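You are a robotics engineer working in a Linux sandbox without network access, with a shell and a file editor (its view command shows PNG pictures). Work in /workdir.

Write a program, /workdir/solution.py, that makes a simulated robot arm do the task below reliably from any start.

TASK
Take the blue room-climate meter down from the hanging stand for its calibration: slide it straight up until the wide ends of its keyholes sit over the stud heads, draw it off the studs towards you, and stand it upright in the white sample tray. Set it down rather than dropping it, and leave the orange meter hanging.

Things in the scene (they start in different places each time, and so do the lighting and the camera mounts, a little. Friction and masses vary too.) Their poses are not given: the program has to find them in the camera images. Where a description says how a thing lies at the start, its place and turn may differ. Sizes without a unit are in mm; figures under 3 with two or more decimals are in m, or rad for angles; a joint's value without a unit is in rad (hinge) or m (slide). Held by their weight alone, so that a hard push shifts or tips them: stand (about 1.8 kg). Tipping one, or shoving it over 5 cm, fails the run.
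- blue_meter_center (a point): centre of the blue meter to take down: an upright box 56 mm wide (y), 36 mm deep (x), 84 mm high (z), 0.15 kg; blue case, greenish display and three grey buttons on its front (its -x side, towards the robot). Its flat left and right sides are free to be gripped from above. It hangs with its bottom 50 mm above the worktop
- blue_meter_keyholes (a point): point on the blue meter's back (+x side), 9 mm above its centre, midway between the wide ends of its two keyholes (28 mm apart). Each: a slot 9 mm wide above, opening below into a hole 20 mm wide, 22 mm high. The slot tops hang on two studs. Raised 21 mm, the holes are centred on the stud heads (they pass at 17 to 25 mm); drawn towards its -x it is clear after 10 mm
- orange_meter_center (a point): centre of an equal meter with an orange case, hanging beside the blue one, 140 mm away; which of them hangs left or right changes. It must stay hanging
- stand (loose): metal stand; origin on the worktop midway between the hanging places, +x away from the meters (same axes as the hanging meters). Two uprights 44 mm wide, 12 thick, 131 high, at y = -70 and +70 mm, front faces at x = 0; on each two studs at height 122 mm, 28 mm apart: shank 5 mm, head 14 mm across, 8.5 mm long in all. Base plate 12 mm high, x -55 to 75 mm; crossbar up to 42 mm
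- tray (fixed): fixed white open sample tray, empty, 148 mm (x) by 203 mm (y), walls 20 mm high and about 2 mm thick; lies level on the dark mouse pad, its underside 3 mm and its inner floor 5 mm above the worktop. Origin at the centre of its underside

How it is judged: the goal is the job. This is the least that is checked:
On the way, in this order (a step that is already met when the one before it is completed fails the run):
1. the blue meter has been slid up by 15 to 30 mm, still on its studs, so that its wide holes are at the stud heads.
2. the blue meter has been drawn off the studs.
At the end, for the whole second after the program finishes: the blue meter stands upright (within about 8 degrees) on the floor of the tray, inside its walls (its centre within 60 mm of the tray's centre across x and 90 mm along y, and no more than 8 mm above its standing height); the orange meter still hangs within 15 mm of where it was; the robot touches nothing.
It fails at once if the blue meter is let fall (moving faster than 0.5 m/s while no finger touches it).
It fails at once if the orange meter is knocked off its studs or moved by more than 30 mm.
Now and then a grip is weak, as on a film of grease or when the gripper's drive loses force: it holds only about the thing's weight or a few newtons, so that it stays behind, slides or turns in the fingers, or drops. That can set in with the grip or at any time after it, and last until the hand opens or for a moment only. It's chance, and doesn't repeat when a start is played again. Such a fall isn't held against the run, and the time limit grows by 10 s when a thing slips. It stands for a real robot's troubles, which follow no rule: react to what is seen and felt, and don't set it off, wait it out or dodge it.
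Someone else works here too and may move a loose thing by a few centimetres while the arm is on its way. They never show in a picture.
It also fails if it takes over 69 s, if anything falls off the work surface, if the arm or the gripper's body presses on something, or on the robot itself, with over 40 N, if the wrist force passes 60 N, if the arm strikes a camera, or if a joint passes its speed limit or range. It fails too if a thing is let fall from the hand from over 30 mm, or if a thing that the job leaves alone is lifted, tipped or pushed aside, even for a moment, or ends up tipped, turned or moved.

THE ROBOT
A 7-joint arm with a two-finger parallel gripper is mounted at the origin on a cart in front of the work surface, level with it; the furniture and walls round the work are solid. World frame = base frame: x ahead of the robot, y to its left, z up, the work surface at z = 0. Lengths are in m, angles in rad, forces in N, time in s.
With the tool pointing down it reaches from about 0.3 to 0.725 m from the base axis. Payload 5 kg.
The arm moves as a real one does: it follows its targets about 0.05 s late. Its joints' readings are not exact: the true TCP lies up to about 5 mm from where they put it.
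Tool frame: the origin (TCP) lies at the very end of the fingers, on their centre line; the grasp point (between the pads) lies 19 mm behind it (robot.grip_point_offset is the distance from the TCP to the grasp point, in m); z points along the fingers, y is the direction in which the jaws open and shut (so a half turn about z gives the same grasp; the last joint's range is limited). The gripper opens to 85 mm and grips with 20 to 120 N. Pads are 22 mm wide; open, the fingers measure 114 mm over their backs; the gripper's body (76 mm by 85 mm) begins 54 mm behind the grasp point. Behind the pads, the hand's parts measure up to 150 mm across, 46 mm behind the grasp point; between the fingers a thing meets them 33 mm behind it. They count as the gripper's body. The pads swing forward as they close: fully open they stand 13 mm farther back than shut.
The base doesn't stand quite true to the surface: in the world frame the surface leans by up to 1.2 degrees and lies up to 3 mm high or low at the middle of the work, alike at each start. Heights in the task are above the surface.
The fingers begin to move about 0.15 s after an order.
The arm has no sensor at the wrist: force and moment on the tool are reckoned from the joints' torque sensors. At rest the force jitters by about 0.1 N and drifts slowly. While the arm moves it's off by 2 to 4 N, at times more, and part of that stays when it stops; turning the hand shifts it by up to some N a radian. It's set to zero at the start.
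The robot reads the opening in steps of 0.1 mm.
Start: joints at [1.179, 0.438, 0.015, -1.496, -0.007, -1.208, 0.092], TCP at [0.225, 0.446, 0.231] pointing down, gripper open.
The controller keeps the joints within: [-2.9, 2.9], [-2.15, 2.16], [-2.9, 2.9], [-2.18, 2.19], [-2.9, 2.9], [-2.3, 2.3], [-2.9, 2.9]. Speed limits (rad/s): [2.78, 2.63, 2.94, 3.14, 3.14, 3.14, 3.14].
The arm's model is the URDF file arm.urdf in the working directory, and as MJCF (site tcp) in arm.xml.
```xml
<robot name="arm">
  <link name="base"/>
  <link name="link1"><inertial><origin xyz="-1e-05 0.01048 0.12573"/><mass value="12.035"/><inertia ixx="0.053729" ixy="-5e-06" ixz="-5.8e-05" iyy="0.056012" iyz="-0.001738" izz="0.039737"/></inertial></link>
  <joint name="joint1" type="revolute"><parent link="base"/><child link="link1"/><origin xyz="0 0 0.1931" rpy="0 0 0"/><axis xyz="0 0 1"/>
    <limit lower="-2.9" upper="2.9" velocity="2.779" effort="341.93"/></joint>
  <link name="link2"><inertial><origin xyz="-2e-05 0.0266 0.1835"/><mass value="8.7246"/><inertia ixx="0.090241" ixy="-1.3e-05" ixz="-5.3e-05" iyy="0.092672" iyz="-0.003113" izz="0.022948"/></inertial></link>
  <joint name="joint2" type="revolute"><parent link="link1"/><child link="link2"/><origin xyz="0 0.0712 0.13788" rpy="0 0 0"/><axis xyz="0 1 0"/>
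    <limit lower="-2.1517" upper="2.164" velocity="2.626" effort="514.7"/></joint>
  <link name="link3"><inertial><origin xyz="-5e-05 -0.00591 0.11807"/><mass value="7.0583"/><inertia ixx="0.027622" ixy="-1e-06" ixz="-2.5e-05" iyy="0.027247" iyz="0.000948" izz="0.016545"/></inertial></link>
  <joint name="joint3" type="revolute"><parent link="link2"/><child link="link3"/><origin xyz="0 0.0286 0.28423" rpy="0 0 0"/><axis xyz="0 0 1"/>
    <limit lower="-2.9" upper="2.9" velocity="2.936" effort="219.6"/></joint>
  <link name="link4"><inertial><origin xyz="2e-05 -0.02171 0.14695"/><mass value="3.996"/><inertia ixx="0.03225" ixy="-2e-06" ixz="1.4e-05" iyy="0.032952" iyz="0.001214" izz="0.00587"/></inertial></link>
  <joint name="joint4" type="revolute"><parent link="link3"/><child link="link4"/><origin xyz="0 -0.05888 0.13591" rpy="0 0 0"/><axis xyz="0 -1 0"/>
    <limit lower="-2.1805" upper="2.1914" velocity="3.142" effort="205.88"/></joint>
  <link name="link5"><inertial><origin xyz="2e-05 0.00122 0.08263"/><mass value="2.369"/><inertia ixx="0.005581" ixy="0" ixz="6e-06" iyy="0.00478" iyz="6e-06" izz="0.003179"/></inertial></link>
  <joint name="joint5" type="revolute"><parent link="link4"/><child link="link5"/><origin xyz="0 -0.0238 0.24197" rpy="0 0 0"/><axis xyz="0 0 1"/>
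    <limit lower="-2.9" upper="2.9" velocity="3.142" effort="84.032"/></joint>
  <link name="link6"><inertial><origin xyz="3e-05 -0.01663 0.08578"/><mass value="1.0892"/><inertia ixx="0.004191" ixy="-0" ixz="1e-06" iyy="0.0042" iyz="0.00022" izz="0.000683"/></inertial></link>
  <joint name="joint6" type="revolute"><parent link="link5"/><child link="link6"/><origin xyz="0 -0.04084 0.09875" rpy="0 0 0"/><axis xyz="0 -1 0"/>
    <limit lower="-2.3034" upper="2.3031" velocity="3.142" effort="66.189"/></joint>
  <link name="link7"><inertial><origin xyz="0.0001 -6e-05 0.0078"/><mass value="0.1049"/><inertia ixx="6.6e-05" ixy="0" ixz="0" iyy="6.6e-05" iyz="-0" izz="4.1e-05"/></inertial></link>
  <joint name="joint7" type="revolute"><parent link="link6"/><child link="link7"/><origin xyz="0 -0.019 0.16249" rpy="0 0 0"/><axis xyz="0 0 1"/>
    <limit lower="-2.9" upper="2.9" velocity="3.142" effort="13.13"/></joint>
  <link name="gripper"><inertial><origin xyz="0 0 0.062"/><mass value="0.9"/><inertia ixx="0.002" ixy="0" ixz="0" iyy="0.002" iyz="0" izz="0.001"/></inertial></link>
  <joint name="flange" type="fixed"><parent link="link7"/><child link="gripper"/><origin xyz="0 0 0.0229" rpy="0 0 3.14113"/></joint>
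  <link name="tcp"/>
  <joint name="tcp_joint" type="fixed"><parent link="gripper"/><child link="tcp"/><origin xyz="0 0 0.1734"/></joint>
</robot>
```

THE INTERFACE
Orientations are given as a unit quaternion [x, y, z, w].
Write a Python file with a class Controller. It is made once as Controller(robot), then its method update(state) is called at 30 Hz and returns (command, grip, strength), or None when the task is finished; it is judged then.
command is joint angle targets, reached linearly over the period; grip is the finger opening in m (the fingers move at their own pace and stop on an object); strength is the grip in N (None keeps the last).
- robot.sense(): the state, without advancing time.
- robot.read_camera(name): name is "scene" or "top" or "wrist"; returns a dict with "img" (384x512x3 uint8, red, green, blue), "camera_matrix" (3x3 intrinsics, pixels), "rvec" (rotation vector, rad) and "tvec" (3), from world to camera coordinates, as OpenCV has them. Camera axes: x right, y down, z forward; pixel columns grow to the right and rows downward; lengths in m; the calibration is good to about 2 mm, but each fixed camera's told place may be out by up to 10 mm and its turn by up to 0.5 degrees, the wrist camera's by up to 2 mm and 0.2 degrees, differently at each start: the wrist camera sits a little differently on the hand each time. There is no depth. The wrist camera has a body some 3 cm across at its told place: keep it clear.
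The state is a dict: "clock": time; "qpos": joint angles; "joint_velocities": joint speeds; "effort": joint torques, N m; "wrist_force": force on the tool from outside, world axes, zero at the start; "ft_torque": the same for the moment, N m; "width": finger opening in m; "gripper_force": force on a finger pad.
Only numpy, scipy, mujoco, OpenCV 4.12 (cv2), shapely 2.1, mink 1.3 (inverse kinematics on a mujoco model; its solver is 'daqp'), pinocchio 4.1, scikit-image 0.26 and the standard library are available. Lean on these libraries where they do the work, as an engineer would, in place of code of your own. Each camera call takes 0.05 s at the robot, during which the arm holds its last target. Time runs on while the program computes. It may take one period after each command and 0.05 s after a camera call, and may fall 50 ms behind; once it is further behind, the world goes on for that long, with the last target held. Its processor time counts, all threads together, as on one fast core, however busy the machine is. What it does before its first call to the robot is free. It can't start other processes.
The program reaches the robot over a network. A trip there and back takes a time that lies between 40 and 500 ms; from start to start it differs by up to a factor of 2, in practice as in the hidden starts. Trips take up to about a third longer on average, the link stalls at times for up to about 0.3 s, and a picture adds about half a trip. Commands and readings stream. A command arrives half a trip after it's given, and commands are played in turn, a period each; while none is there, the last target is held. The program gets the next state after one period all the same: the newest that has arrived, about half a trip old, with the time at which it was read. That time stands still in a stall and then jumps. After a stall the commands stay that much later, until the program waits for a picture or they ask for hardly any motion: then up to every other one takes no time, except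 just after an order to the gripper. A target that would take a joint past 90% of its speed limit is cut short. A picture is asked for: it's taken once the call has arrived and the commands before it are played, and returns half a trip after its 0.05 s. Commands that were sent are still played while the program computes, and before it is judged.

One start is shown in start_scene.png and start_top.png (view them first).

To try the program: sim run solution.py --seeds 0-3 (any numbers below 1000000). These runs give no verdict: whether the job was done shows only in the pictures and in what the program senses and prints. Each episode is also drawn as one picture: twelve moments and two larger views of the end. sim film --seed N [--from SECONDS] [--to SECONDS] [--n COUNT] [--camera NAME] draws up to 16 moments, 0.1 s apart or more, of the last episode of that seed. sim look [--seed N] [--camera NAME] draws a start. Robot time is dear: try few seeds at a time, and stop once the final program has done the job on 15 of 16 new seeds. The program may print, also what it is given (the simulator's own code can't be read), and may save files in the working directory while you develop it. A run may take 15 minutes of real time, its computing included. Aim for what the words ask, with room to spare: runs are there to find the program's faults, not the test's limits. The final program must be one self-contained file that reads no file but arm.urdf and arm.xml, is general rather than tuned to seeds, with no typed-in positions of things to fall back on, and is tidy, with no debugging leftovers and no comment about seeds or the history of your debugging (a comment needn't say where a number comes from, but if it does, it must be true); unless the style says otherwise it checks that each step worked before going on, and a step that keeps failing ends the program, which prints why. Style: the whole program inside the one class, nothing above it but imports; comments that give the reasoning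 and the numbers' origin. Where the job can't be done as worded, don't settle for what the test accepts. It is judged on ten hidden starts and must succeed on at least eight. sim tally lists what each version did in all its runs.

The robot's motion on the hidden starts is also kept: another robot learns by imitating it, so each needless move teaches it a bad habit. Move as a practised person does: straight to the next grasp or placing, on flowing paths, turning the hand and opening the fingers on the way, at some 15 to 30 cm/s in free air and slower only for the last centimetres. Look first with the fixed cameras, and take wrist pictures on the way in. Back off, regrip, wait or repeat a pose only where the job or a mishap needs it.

View /workdir/start_scene.png

View /workdir/start_top.png

```bash
cd /workdir; ls -la; cat arm.xml; sim --help; nproc
```

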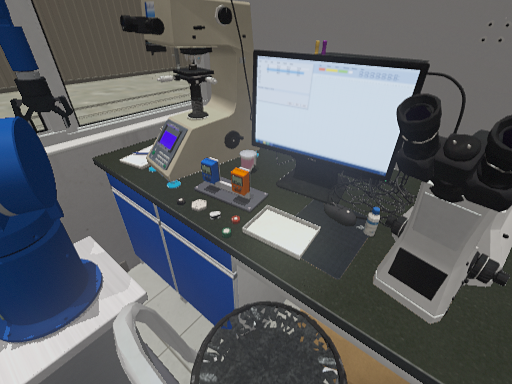

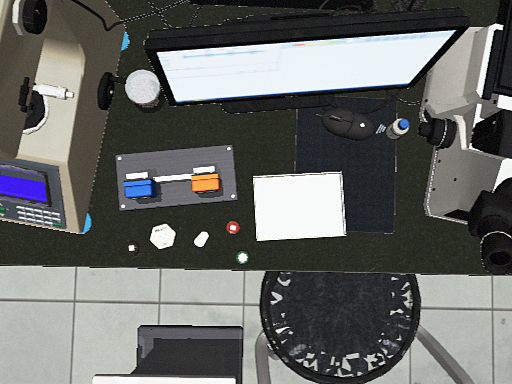

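```text
total 652
drwxr-xr-x  3 agent agent   4096 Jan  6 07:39 .
drwxr-xr-x 23 root  root    4096 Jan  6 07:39 ..
-rw-r--r--  1 agent agent   3484 Jan  1  1970 arm.urdf
-rw-r--r--  1 agent agent   2420 Jan  1  1970 arm.xml
drwxr-xr-x  2 agent agent   4096 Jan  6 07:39 pics
-rw-r--r--  1 agent agent 290722 Jan  1  1970 start_scene.png
-rw-r--r--  1 agent agent 355574 Jan  1  1970 start_top.png
<mujoco model="arm">
  <compiler angle="radian" eulerseq="XYZ"/>
  <worldbody>
    <body name="link1" pos="0 0 0.1931" euler="0 0 0">
      <joint name="joint1" axis="0 0 1" range="-2.9 2.9" armature="19.1"/>
      <inertial pos="-1e-05 0.01048 0.12573" mass="12.035" fullinertia="0.053729 0.056012 0.039737 -5e-06 -5.8e-05 -0.001738"/>
      <body name="link2" pos="0 0.0712 0.13788" euler="0 0 0">
        <joint name="joint2" axis="0 1 0" range="-2.1517 2.164" armature="32.9"/>
        <inertial pos="-2e-05 0.0266 0.1835" mass="8.7246" fullinertia="0.090241 0.092672 0.022948 -1.3e-05 -5.3e-05 -0.003113"/>
        <body name="link3" pos="0 0.0286 0.28423" euler="0 0 0">
          <joint name="joint3" axis="0 0 1" range="-2.9 2.9" armature="10.7"/>
          <inertial pos="-5e-05 -0.00591 0.11807" mass="7.0583" fullinertia="0.027622 0.027247 0.016545 -1e-06 -2.5e-05 0.000948"/>
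          <body name="link4" pos="0 -0.05888 0.13591" euler="0 0 0">
            <joint name="joint4" axis="0 -1 0" range="-2.1805 2.1914" armature="6.31"/>
            <inertial pos="2e-05 -0.02171 0.14695" mass="3.996" fullinertia="0.03225 0.032952 0.00587 -2e-06 1.4e-05 0.001214"/>
            <body name="link5" pos="0 -0.0238 0.24197" euler="0 0 0">
              <joint name="joint5" axis="0 0 1" range="-2.9 2.9" armature="0.652"/>
              <inertial pos="2e-05 0.00122 0.08263" mass="2.369" fullinertia="0.005581 0.00478 0.003179 0 6e-06 6e-06"/>
              <body name="link6" pos="0 -0.04084 0.09875" euler="0 0 0">
                <joint name="joint6" axis="0 -1 0" range="-2.3034 2.3031" armature="0.427"/>
                <inertial pos="3e-05 -0.01663 0.08578" mass="1.0892" fullinertia="0.004191 0.0042 0.000683 -0 1e-06 0.00022"/>
                <body name="link7" pos="0 -0.019 0.16249" euler="0 0 0">
                  <joint name="joint7" axis="0 0 1" range="-2.9 2.9" armature="0.0923"/>
                  <inertial pos="0.0001 -6e-05 0.0078" mass="0.1049" fullinertia="6.6e-05 6.6e-05 4.1e-05 0 0 -0"/>
                  <body name="gripper" pos="0 0 0.0229" euler="0 0 3.14113">
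                    <inertial pos="0 0 0.062" mass="0.9" diaginertia="0.002 0.002 0.001"/>
                    <site name="tcp" pos="0 0 0.1734"/>
                  </body>
                </body>
              </body>
            </body>
          </body>
        </body>
      </body>
    </body>
  </worldbody>
</mujoco>usage: sim [-h] {run,look,film,tally} ...

positional arguments:
  {run,look,film,tally}

options:
  -h, --help            show this help message and exit
4
```

```bash
cd /workdir; for c in run look film tally; do sim $c --help; done; sim look --seed 1; sim look --seed 2 --camera wrist; ls pics; python -c "import sys;print(sys.version)"
```

```text
usage: sim run [-h] [--seeds SEEDS] [--film] program

positional arguments:
  program

options:
  -h, --help     show this help message and exit
  --seeds SEEDS
  --film
usage: sim look [-h] [--seed SEED] [--camera CAMERA]

options:
  -h, --help       show this help message and exit
  --seed SEED
  --camera CAMERA
usage: sim film [-h] [--seed SEED] [--from START] [--to STOP] [--n N]
                [--camera CAMERA]

options:
  -h, --help       show this help message and exit
  --seed SEED
  --from START
  --to STOP
  --n N
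  --camera CAMERA
usage: sim tally [-h] [program]

positional arguments:
  program

options:
  -h, --help  show this help message and exit
picture: /workdir/pics/look_1.png
picture: /workdir/pics/look_2.png
look_1.png
look_2.png
3.13.15 (main, Aug  5 2026, 12:25:43) [GCC 15.3.0]
```

View /workdir/pics/look_1.png

View /workdir/pics/look_2.png

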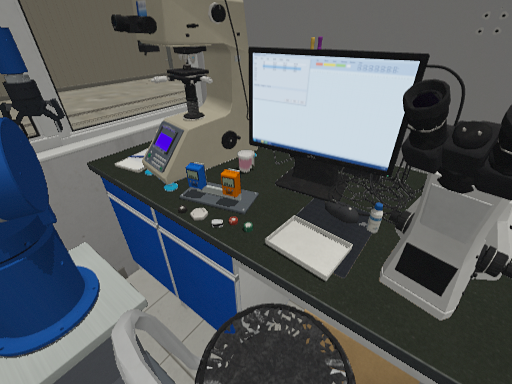

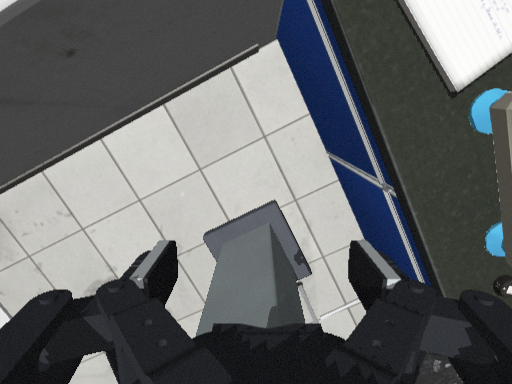

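```bash
cd /workdir; mkdir -p d; cat > probe.py <<'E'
import numpy as np, pickle, time, os
class Controller:
    def __init__(s, robot):
        s.r=robot
    def update(s, st):
        d={'st':st}
        print([a for a in dir(s.r) if not a.startswith('_')], s.r.grip_point_offset)
        for n in ('top','scene','wrist'):
            d[n]=s.r.read_camera(n); print(n, s.r.sense()['clock'])
        print(st)
        k=len(os.listdir('d'))
        pickle.dump(d,open(f'd/p{time.time():.3f}_{np.random.randint(1e6)}.pkl','wb'))
        return None
E
sim run probe.py --seeds 0-7; ls d
cat > show.py <<'E'
import pickle,glob,cv2,numpy as np,mujoco
np.set_printoptions(precision=4,suppress=True)
m=mujoco.MjModel.from_xml_path('arm.xml');D=mujoco.MjData(m)
ims=[]
for f in sorted(glob.glob('d/p*.pkl')):
    d=pickle.load(open(f,'rb'))
    D.qpos[:]=d['st']['qpos'];mujoco.mj_kinematics(m,D);Rt=D.site_xmat[0].reshape(3,3);pt=D.site_xpos[0]
    for n in ('top','scene','wrist'):
        c=d[n];R=cv2.Rodrigues(np.array(c['rvec']))[0];p=-R.T@np.ravel(c['tvec'])
        print(n,p,R[2],np.array(c['camera_matrix']).ravel()[[0,2,4,5]])
    print(' hand',Rt.T@(p-pt),(Rt.T@R.T).ravel()); 
    ims.append(d['top']['img'][90:290,60:440])
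print(Rt,pt)
cv2.imwrite('pics/a.png',cv2.resize(np.vstack([np.hstack(ims[i:i+2]) for i in range(0,8,2)])[...,::-1],None,fx=2,fy=2))
E
python show.py
```

```text
seed 0: ran (1.96 s)
  peaks (forces smoothed over 0.04 s; joint_speed as a share of its limit): {'wrist_N': 0.04, 'joint_speed': 0.0}
  printed:
    ['Unreachable', 'grip_point_offset', 'read_camera', 'sense'] 0.0187
    top 0.175
    scene 0.3917
    wrist 0.6083
    {'clock': 0.0, 'qpos': array([ 1.17928874,  0.43813972,  0.01508342, -1.49680972, -0.00671797,
           -1.20800414,  0.09170412]), 'joint_velocities': array([-0.00227082, -0.00095536, -0.00201313, -0.00024231,  0.00176542,
            0.00406921,  0.00013002]), 'effort': array([ 4.97757590e-01, -7.13840568e+01, -3.25645472e+00,  2.60244629e+01,
           -1.08133524e+00, -1.59534679e-02,  4.59831346e-02]), 'wrist_force': array([0., 0., 0.]), 'ft_torque': array([-0.00136158, -0.00088072, -0.00204803]), 'gripper_force': 0.0, 'width': 0.085371}
seed 1: ran (2.1 s)
  peaks (forces smoothed over 0.04 s; joint_speed as a share of its limit): {'wrist_N': 0.04, 'joint_speed': 0.0}
  printed:
    ['Unreachable', 'grip_point_offset', 'read_camera', 'sense'] 0.0187
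    top 0.2
    scene 0.4667
    wrist 0.7333
    {'clock': 0.0, 'qpos': array([ 1.17929136,  0.43814212,  0.01507977, -1.49681232, -0.00671723,
           -1.20799721,  0.09169894]), 'joint_velocities': array([-0.00193662, -0.00010661,  0.00234714,  0.00173479,  0.00205229,
            0.00233446,  0.00078478]), 'effort': array([ 5.04464409e-01, -7.13341517e+01, -3.23246351e+00,  2.60838694e+01,
           -1.03688040e+00,  3.21358870e-03,  4.52017549e-02]), 'wrist_force': array([0., 0., 0.]), 'ft_torque': array([ 0.00202101, -0.00462398,  0.00136805]), 'gripper_force': 0.0, 'width': 0.085371}
seed 2: ran (1.95 s)
  peaks (forces smoothed over 0.04 s; joint_speed as a share of its limit): {'wrist_N': 0.04, 'joint_speed': 0.0}
  printed:
    ['Unreachable', 'grip_point_offset', 'read_camera', 'sense'] 0.0187
    top 0.1583
    scene 0.3833
    wrist 0.6
    {'clock': 0.0, 'qpos': array([ 1.17929488,  0.43814221,  0.01508145, -1.49680996, -0.00672008,
           -1.20799511,  0.09170069]), 'joint_velocities': array([ 1.43923804e-03,  8.05233284e-04,  1.24920303e-03, -1.90843812e-03,
            1.77016887e-03,  1.16834493e-03,  7.83213356e-05]), 'effort': array([ 4.96857282e-01, -7.13799590e+01, -3.30705064e+00,  2.60239186e+01,
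           -1.06766320e+00, -1.25664795e-02, -7.99712647e-03]), 'wrist_force': array([0., 0., 0.]), 'ft_torque': array([ 0.00050899,  0.00265541, -0.00144623]), 'gripper_force': 0.0, 'width': 0.085371}
seed 3: ran (2.29 s)
  peaks (forces smoothed over 0.04 s; joint_speed as a share of its limit): {'wrist_N': 0.04, 'joint_speed': 0.0}
  printed:
    ['Unreachable', 'grip_point_offset', 'read_camera', 'sense'] 0.0187
    top 0.2417
    scene 0.5667
    wrist 0.9
    {'clock': 0.0, 'qpos': array([ 1.17929235,  0.43814174,  0.01507884, -1.49681026, -0.00671371,
           -1.20799859,  0.09170151]), 'joint_velocities': array([ 0.00024629,  0.00125628, -0.00057141, -0.00137632,  0.00066294,
           -0.00079085, -0.00021971]), 'effort': array([ 5.47523972e-01, -7.13586478e+01, -3.28099573e+00,  2.59783426e+01,
           -1.06896064e+00,  1.63996957e-02,  5.56171637e-02]), 'wrist_force': array([0., 0., 0.]), 'ft_torque': array([-0.00134507, -0.00186989, -0.00285939]), 'gripper_force': 0.0, 'width': 0.085371}
seed 4: ran (2.11 s)
  peaks (forces smoothed over 0.04 s; joint_speed as a share of its limit): {'wrist_N': 0.04, 'joint_speed': 0.0}
  printed:
    ['Unreachable', 'grip_point_offset', 'read_camera', 'sense'] 0.0187
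    top 0.2083
    scene 0.4667
    wrist 0.7333
    {'clock': 0.0, 'qpos': array([ 1.17929198,  0.43814223,  0.01508071, -1.49680816, -0.00671668,
           -1.20799877,  0.09169583]), 'joint_velocities': array([-0.00064619, -0.00102374, -0.0011696 ,  0.00029669,  0.00153946,
            0.00014191, -0.00022564]), 'effort': array([ 5.14766596e-01, -7.14203474e+01, -3.29923268e+00,  2.60330706e+01,
           -1.09166309e+00,  5.31325754e-02, -2.00866318e-02]), 'wrist_force': array([0., 0., 0.]), 'ft_torque': array([ 0.00531108, -0.00381464,  0.00570349]), 'gripper_force': 0.0, 'width': 0.085371}
seed 5: ran (2.25 s)
  peaks (forces smoothed over 0.04 s; joint_speed as a share of its limit): {'wrist_N': 0.04, 'joint_speed': 0.0}
  printed:
    ['Unreachable', 'grip_point_offset', 'read_camera', 'sense'] 0.0187
    top 0.2333
    scene 0.5417
    wrist 0.8583
    {'clock': 0.0, 'qpos': array([ 1.17929254,  0.43813945,  0.01508003, -1.49681425, -0.00671619,
           -1.20800206,  0.09169504]), 'joint_velocities': array([-0.00110637, -0.00203471,  0.00057458, -0.00027793,  0.00167031,
           -0.00228271, -0.00155068]), 'effort': array([ 5.35581890e-01, -7.14324685e+01, -3.25349386e+00,  2.59553716e+01,
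           -1.10066859e+00, -2.49603313e-02,  6.63486534e-02]), 'wrist_force': array([0., 0., 0.]), 'ft_torque': array([-0.00044885,  0.00120142,  0.00192589]), 'gripper_force': 0.0, 'width': 0.085371}
seed 6: ran (2.23 s)
  peaks (forces smoothed over 0.04 s; joint_speed as a share of its limit): {'wrist_N': 0.04, 'joint_speed': 0.0}
  printed:
    ['Unreachable', 'grip_point_offset', 'read_camera', 'sense'] 0.0187
    top 0.225
    scene 0.5333
    wrist 0.8417
    {'clock': 0.0, 'qpos': array([ 1.17928851,  0.43813902,  0.01507994, -1.49681138, -0.00672095,
           -1.20799557,  0.09169957]), 'joint_velocities': array([ 1.65245197e-04, -1.20264815e-03, -8.49697383e-04,  4.65733715e-04,
            1.12809031e-03,  2.28078564e-06, -9.20724027e-06]), 'effort': array([ 5.57088547e-01, -7.13367378e+01, -3.25432493e+00,  2.60334154e+01,
           -1.12272038e+00,  1.30142122e-02,  1.03589838e-02]), 'wrist_force': array([0., 0., 0.]), 'ft_torque': array([0.00233658, 0.00085031, 0.00108372]), 'gripper_force': 0.0, 'width': 0.085371}
seed 7: ran (2.19 s)
  peaks (forces smoothed over 0.04 s; joint_speed as a share of its limit): {'wrist_N': 0.04, 'joint_speed': 0.0}
  printed:
    ['Unreachable', 'grip_point_offset', 'read_camera', 'sense'] 0.0187
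    top 0.2167
    scene 0.5167
    wrist 0.8083
    {'clock': 0.0, 'qpos': array([ 1.17928947,  0.43814232,  0.01507938, -1.49681526, -0.00671666,
           -1.20800121,  0.09169943]), 'joint_velocities': array([ 0.00011804,  0.00019175,  0.00175509, -0.00155209,  0.00150511,
            0.00149381, -0.00108147]), 'effort': array([ 6.00157914e-01, -7.14145635e+01, -3.33732482e+00,  2.60795974e+01,
           -1.09533240e+00, -6.96065418e-02,  4.96510542e-02]), 'wrist_force': array([0., 0., 0.]), 'ft_torque': array([-0.0028522 ,  0.00191007,  0.00517451]), 'gripper_force': 0.0, 'width': 0.085371}
8 run
p1799221203.582_456568.pkl
p1799221203.589_172523.pkl
p1799221204.462_987253.pkl
p1799221204.598_369075.pkl
p1799221208.610_791284.pkl
p1799221208.769_379661.pkl
p1799221209.560_791466.pkl
p1799221209.879_736943.pkl
top [ 0.4409 -0.1825  1.4202] [ 0.0964  0.0036 -0.9953] [605.6298 258.9139 605.6298 194.4515]
scene [-0.0081 -0.6226  0.5364] [ 0.6728  0.5048 -0.5409] [254.7926 260.4222 254.7926 189.8498]
wrist [0.2537 0.5067 0.373 ] [-0.1193 -0.2354 -0.9645] [286.6128 256.5659 286.6128 193.8552]
 hand [ 0.0669 -0.0014 -0.1423] [ 0.0002 -0.9649 -0.2627  1.      0.0003 -0.0006  0.0007 -0.2627  0.9649]
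top [ 0.4514 -0.173   1.387 ] [ 0.0731 -0.0042 -0.9973] [605.6298 258.9139 605.6298 194.4515]
scene [ 0.0158 -0.606   0.5308] [ 0.6775  0.5094 -0.5305] [254.7926 260.4222 254.7926 189.8498]
wrist [0.2537 0.5067 0.373 ] [-0.1193 -0.2354 -0.9645] [286.6128 256.5659 286.6128 193.8552]
 hand [ 0.0669 -0.0014 -0.1423] [ 0.0002 -0.9649 -0.2627  1.      0.0003 -0.0006  0.0007 -0.2627  0.9649]
top [ 0.4565 -0.1639  1.3947] [ 0.0973 -0.0017 -0.9953] [605.6298 258.9139 605.6298 194.4515]
scene [-0.0021 -0.6255  0.5318] [ 0.6709  0.5117 -0.5367] [254.7926 260.4222 254.7926 189.8498]
wrist [0.2537 0.5067 0.373 ] [-0.1193 -0.2354 -0.9645] [286.6128 256.5659 286.6128 193.8552]
 hand [ 0.0669 -0.0014 -0.1423] [ 0.0002 -0.9649 -0.2627  1.      0.0003 -0.0006  0.0007 -0.2627  0.9649]
top [ 0.4557 -0.1827  1.4144] [ 0.0807  0.0001 -0.9967] [605.6298 258.9139 605.6298 194.4515]
scene [ 0.0028 -0.61    0.541 ] [ 0.6643  0.5237 -0.5333] [254.7926 260.4222 254.7926 189.8498]
wrist [0.2537 0.5067 0.373 ] [-0.1193 -0.2354 -0.9645] [286.6128 256.5659 286.6128 193.8552]
 hand [ 0.0669 -0.0014 -0.1423] [ 0.0002 -0.9649 -0.2627  1.      0.0003 -0.0006  0.0007 -0.2627  0.9649]
top [ 0.4299 -0.176   1.4128] [ 0.1062 -0.0045 -0.9943] [605.6298 258.9139 605.6298 194.4515]
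scene [ 0.0068 -0.5953  0.5315] [ 0.6953  0.5059 -0.5105] [254.7926 260.4222 254.7926 189.8498]
wrist [0.2537 0.5067 0.373 ] [-0.1193 -0.2354 -0.9645] [286.6128 256.5659 286.6128 193.8552]
 hand [ 0.0669 -0.0014 -0.1423] [ 0.0002 -0.9649 -0.2627  1.      0.0003 -0.0006  0.0007 -0.2627  0.9649]
top [ 0.4545 -0.1754  1.3818] [ 0.0994 -0.0086 -0.995 ] [605.6298 258.9139 605.6298 194.4515]
scene [ 0.0087 -0.6004  0.556 ] [ 0.6661  0.4877 -0.5644] [254.7926 260.4222 254.7926 189.8498]
wrist [0.2537 0.5067 0.373 ] [-0.1193 -0.2354 -0.9645] [286.6128 256.5659 286.6128 193.8552]
 hand [ 0.0669 -0.0014 -0.1423] [ 0.0002 -0.9649 -0.2627  1.      0.0003 -0.0006  0.0007 -0.2627  0.9649]
top [ 0.4358 -0.1937  1.4166] [ 0.0932  0.0024 -0.9956] [605.6298 258.9139 605.6298 194.4515]
scene [ 0.0164 -0.5943  0.5568] [ 0.6739  0.5033 -0.5409] [254.7926 260.4222 254.7926 189.8498]
wrist [0.2537 0.5067 0.373 ] [-0.1193 -0.2354 -0.9645] [286.6128 256.5659 286.6128 193.8552]
 hand [ 0.0669 -0.0014 -0.1423] [ 0.0002 -0.9649 -0.2627  1.      0.0003 -0.0006  0.0007 -0.2627  0.9649]
top [ 0.4518 -0.1662  1.3847] [ 0.0831 -0.0275 -0.9962] [605.6298 258.9139 605.6298 194.4515]
scene [-0.017  -0.6155  0.5261] [ 0.7067  0.4974 -0.5032] [254.7926 260.4222 254.7926 189.8498]
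wrist [0.2537 0.5067 0.373 ] [-0.1193 -0.2354 -0.9645] [286.6128 256.5659 286.6128 193.8552]
 hand [ 0.0669 -0.0014 -0.1423] [ 0.0002 -0.9649 -0.2627  1.      0.0003 -0.0006  0.0007 -0.2627  0.9649]
[[ 0.4499  0.8931 -0.0006]
 [ 0.8931 -0.4499 -0.0012]
 [-0.0013 -0.     -1.    ]] [0.2248 0.4462 0.2308]
```

View /workdir/pics/a.png

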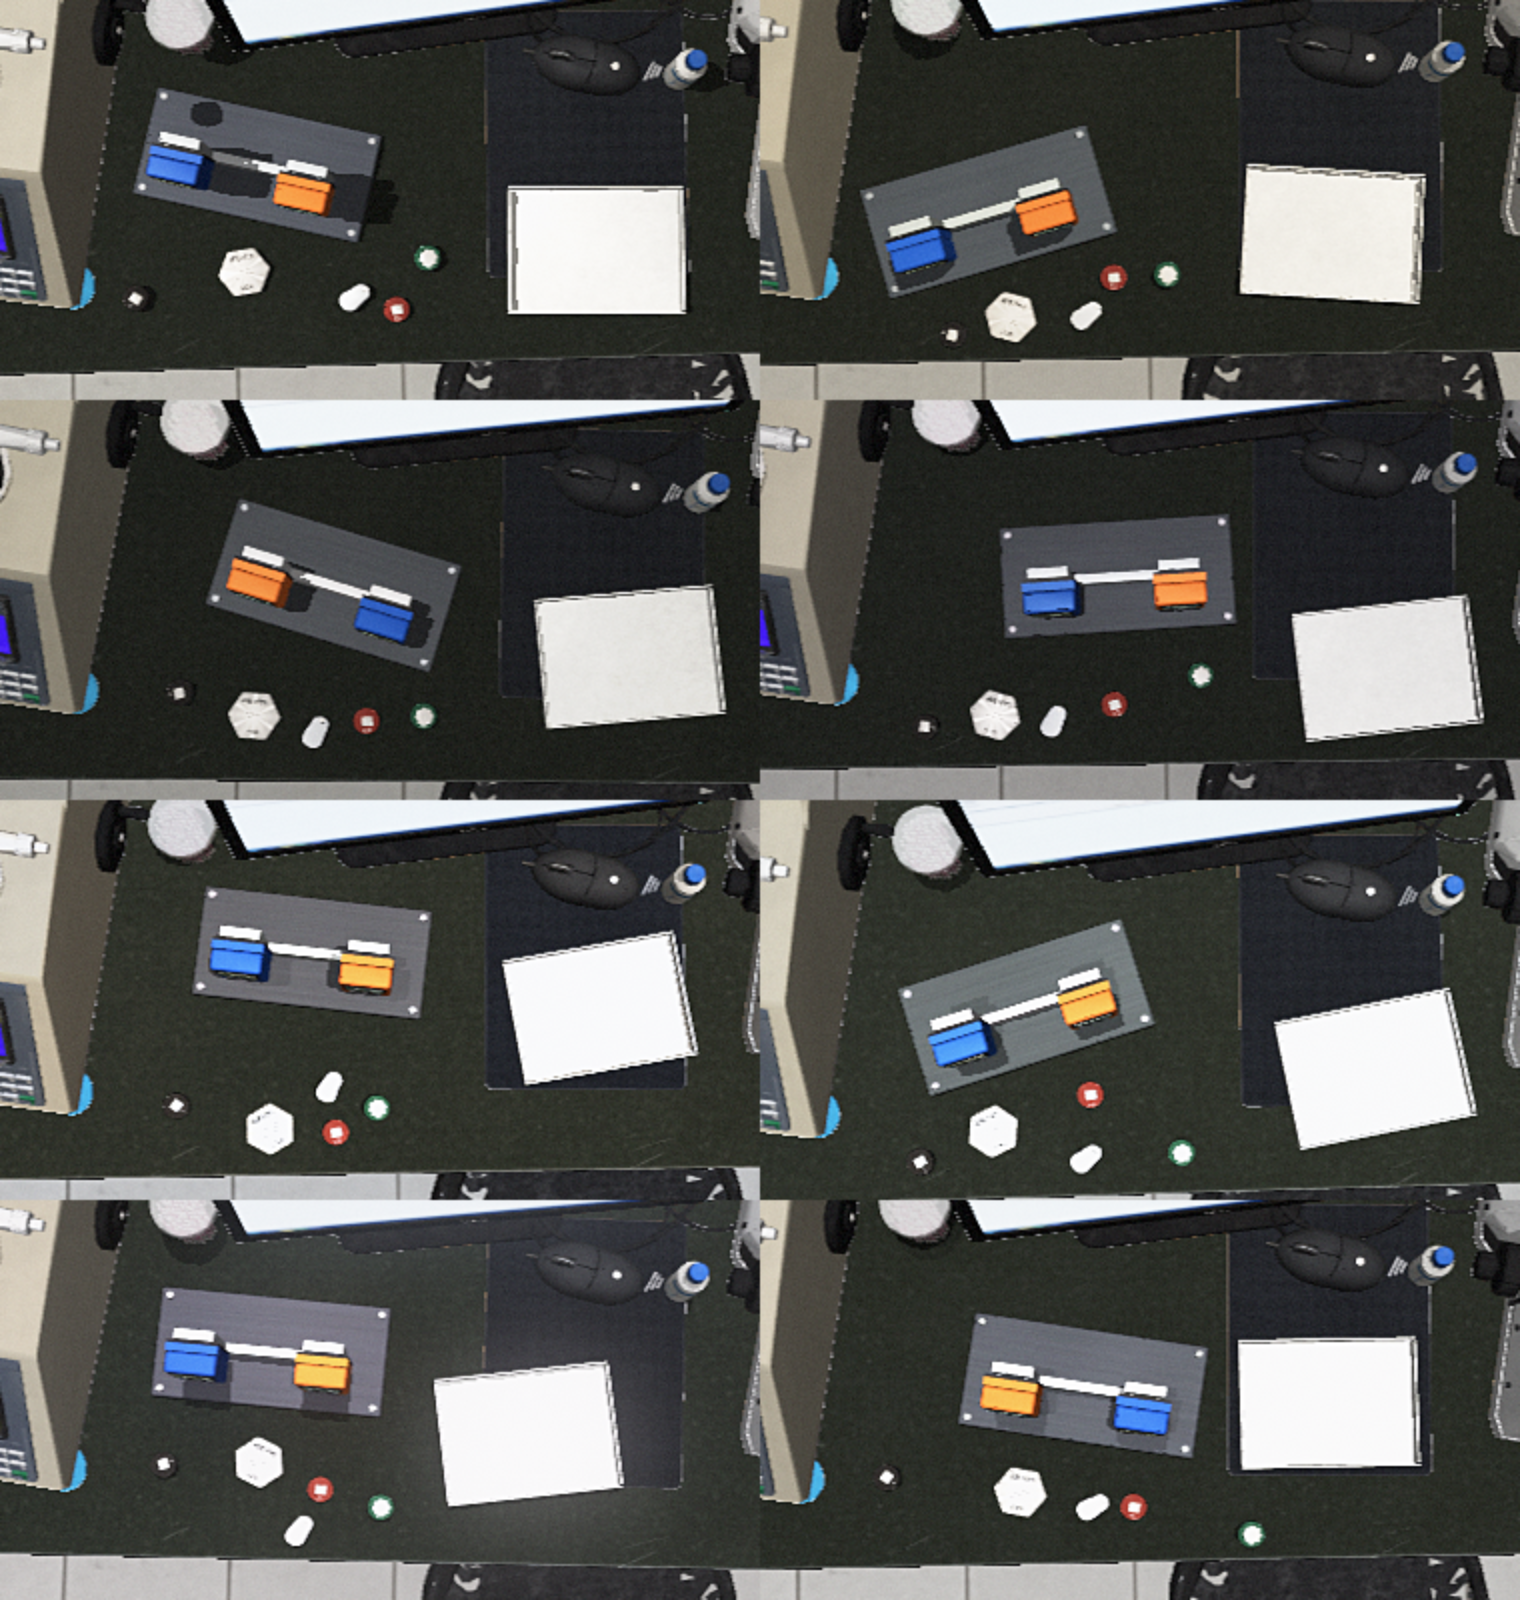

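```bash
cd /workdir; cat > s2.py <<'E'
import pickle,glob,cv2,numpy as np
d=pickle.load(open(sorted(glob.glob('d/p*.pkl'))[0],'rb'))
for n in ('top','scene'):
    cv2.imwrite(f'pics/{n}.png',cv2.resize(d[n]['img'][...,::-1],None,fx=3,fy=3,interpolation=cv2.INTER_CUBIC))
E
python s2.py
```

View /workdir/pics/top.png

View /workdir/pics/scene.png

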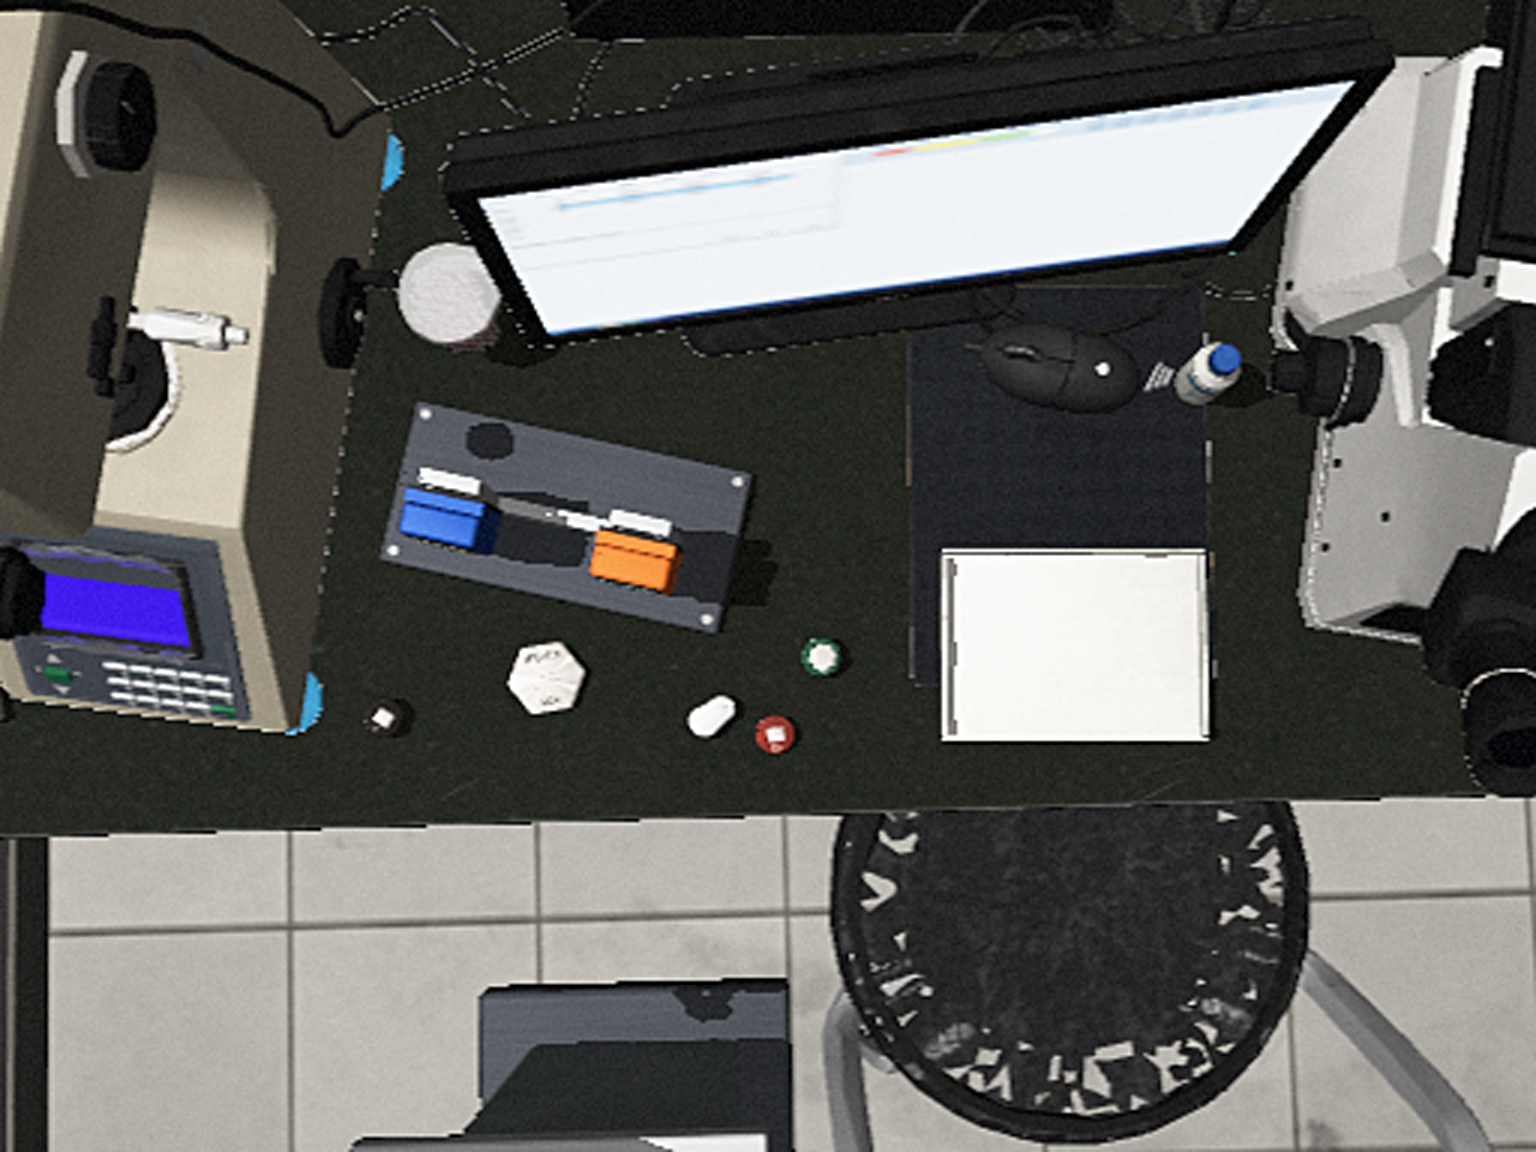

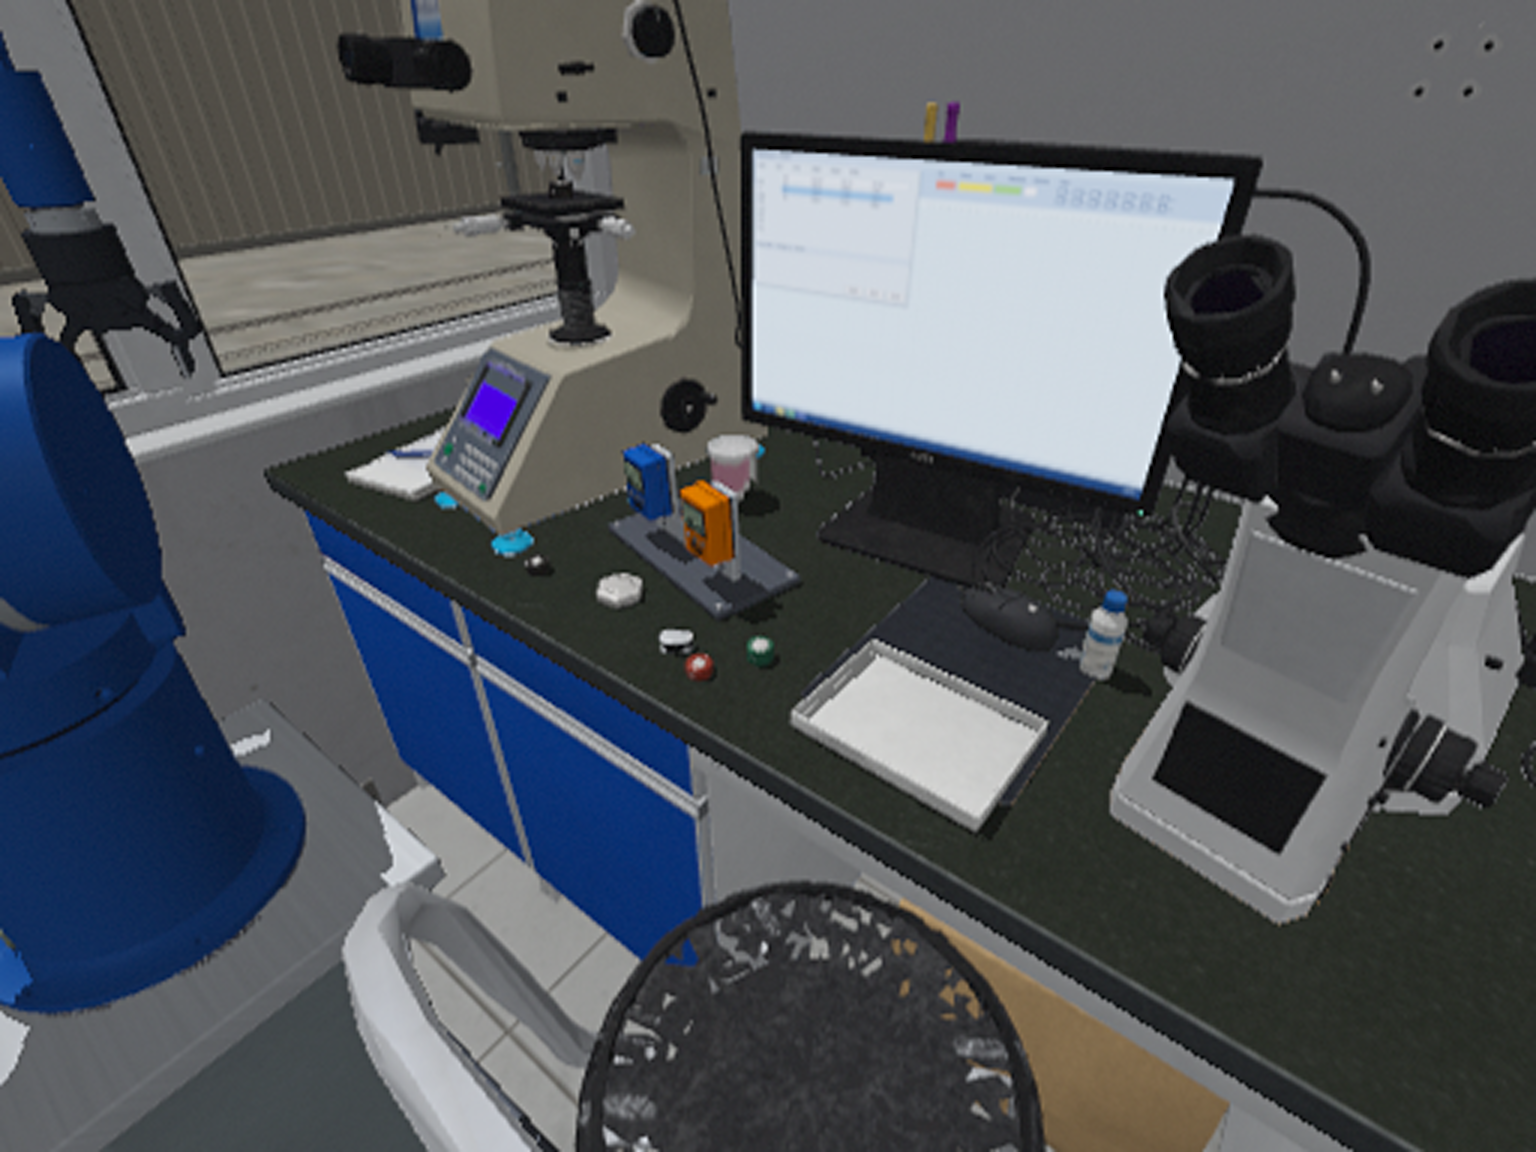

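```bash
cd /workdir; cat > s3.py <<'E'
import pickle,glob,cv2,numpy as np
np.set_printoptions(precision=3,suppress=True)
d=pickle.load(open(sorted(glob.glob('d/p*.pkl'))[0],'rb'))
def P(c): return np.array(c['camera_matrix'])@np.c_[cv2.Rodrigues(np.array(c['rvec']))[0],np.ravel(c['tvec'])]
for n,a,b in [('mon TL',(445,185),(743,135)),('mon BL',(545,345),(745,420)),('mon BR',(1240,250),(1150,510)),('mon TR',(1390,65),(1260,160)),('tester corner',(290,730),(497,530)),('tester shoulder',(240,528),(562,375)),('micrometer',(245,335),(632,230)),('eyepiece',(15,630),(345,55)),('head corner',(90,535),(500,122)),('knob',(125,110),(655,30)),('wheel',(345,315),(685,405)),('mic eyep',(1505,740),(1228,290)),('mic corner',(1305,620),(1113,800)),('blue',(445,515),(648,452)),('orange',(633,555),(706,492)),('tray',(942,740),(792,712)),('tray',(1208,740),(978,815)),('tray',(1206,549),(1047,720)),('tray',(942,549),(872,641)),('cup',(450,293),(732,445))]:
    X=cv2.triangulatePoints(P(d['top']),P(d['scene']),(np.array(a,float)-1)/3,(np.array(b,float)-1)/3);print(n,(X[:3]/X[3]).ravel())
E
python s3.py
```

```text
mon TL [ 0.748 -0.008  0.485]
mon BL [ 0.737 -0.017  0.157]
mon BR [ 0.79  -0.511  0.162]
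mon TR [ 0.799 -0.512  0.483]
tester corner [0.474 0.199 0.033]
tester shoulder [0.605 0.183 0.211]
micrometer [0.696 0.129 0.38 ]
eyepiece [0.5   0.189 0.565]
head corner [0.565 0.174 0.497]
knob [0.757 0.126 0.583]
wheel [0.769 0.13  0.134]
mic eyep [ 0.44  -0.562  0.45 ]
mic corner [ 0.537 -0.586  0.005]
blue [0.622 0.06  0.13 ]
orange [ 0.589 -0.074  0.128]
tray [ 0.452 -0.3    0.009]
tray [ 0.446 -0.504  0.013]
tray [ 0.594 -0.509  0.014]
tray [ 0.6   -0.305  0.009]
cup [0.798 0.064 0.079]
```

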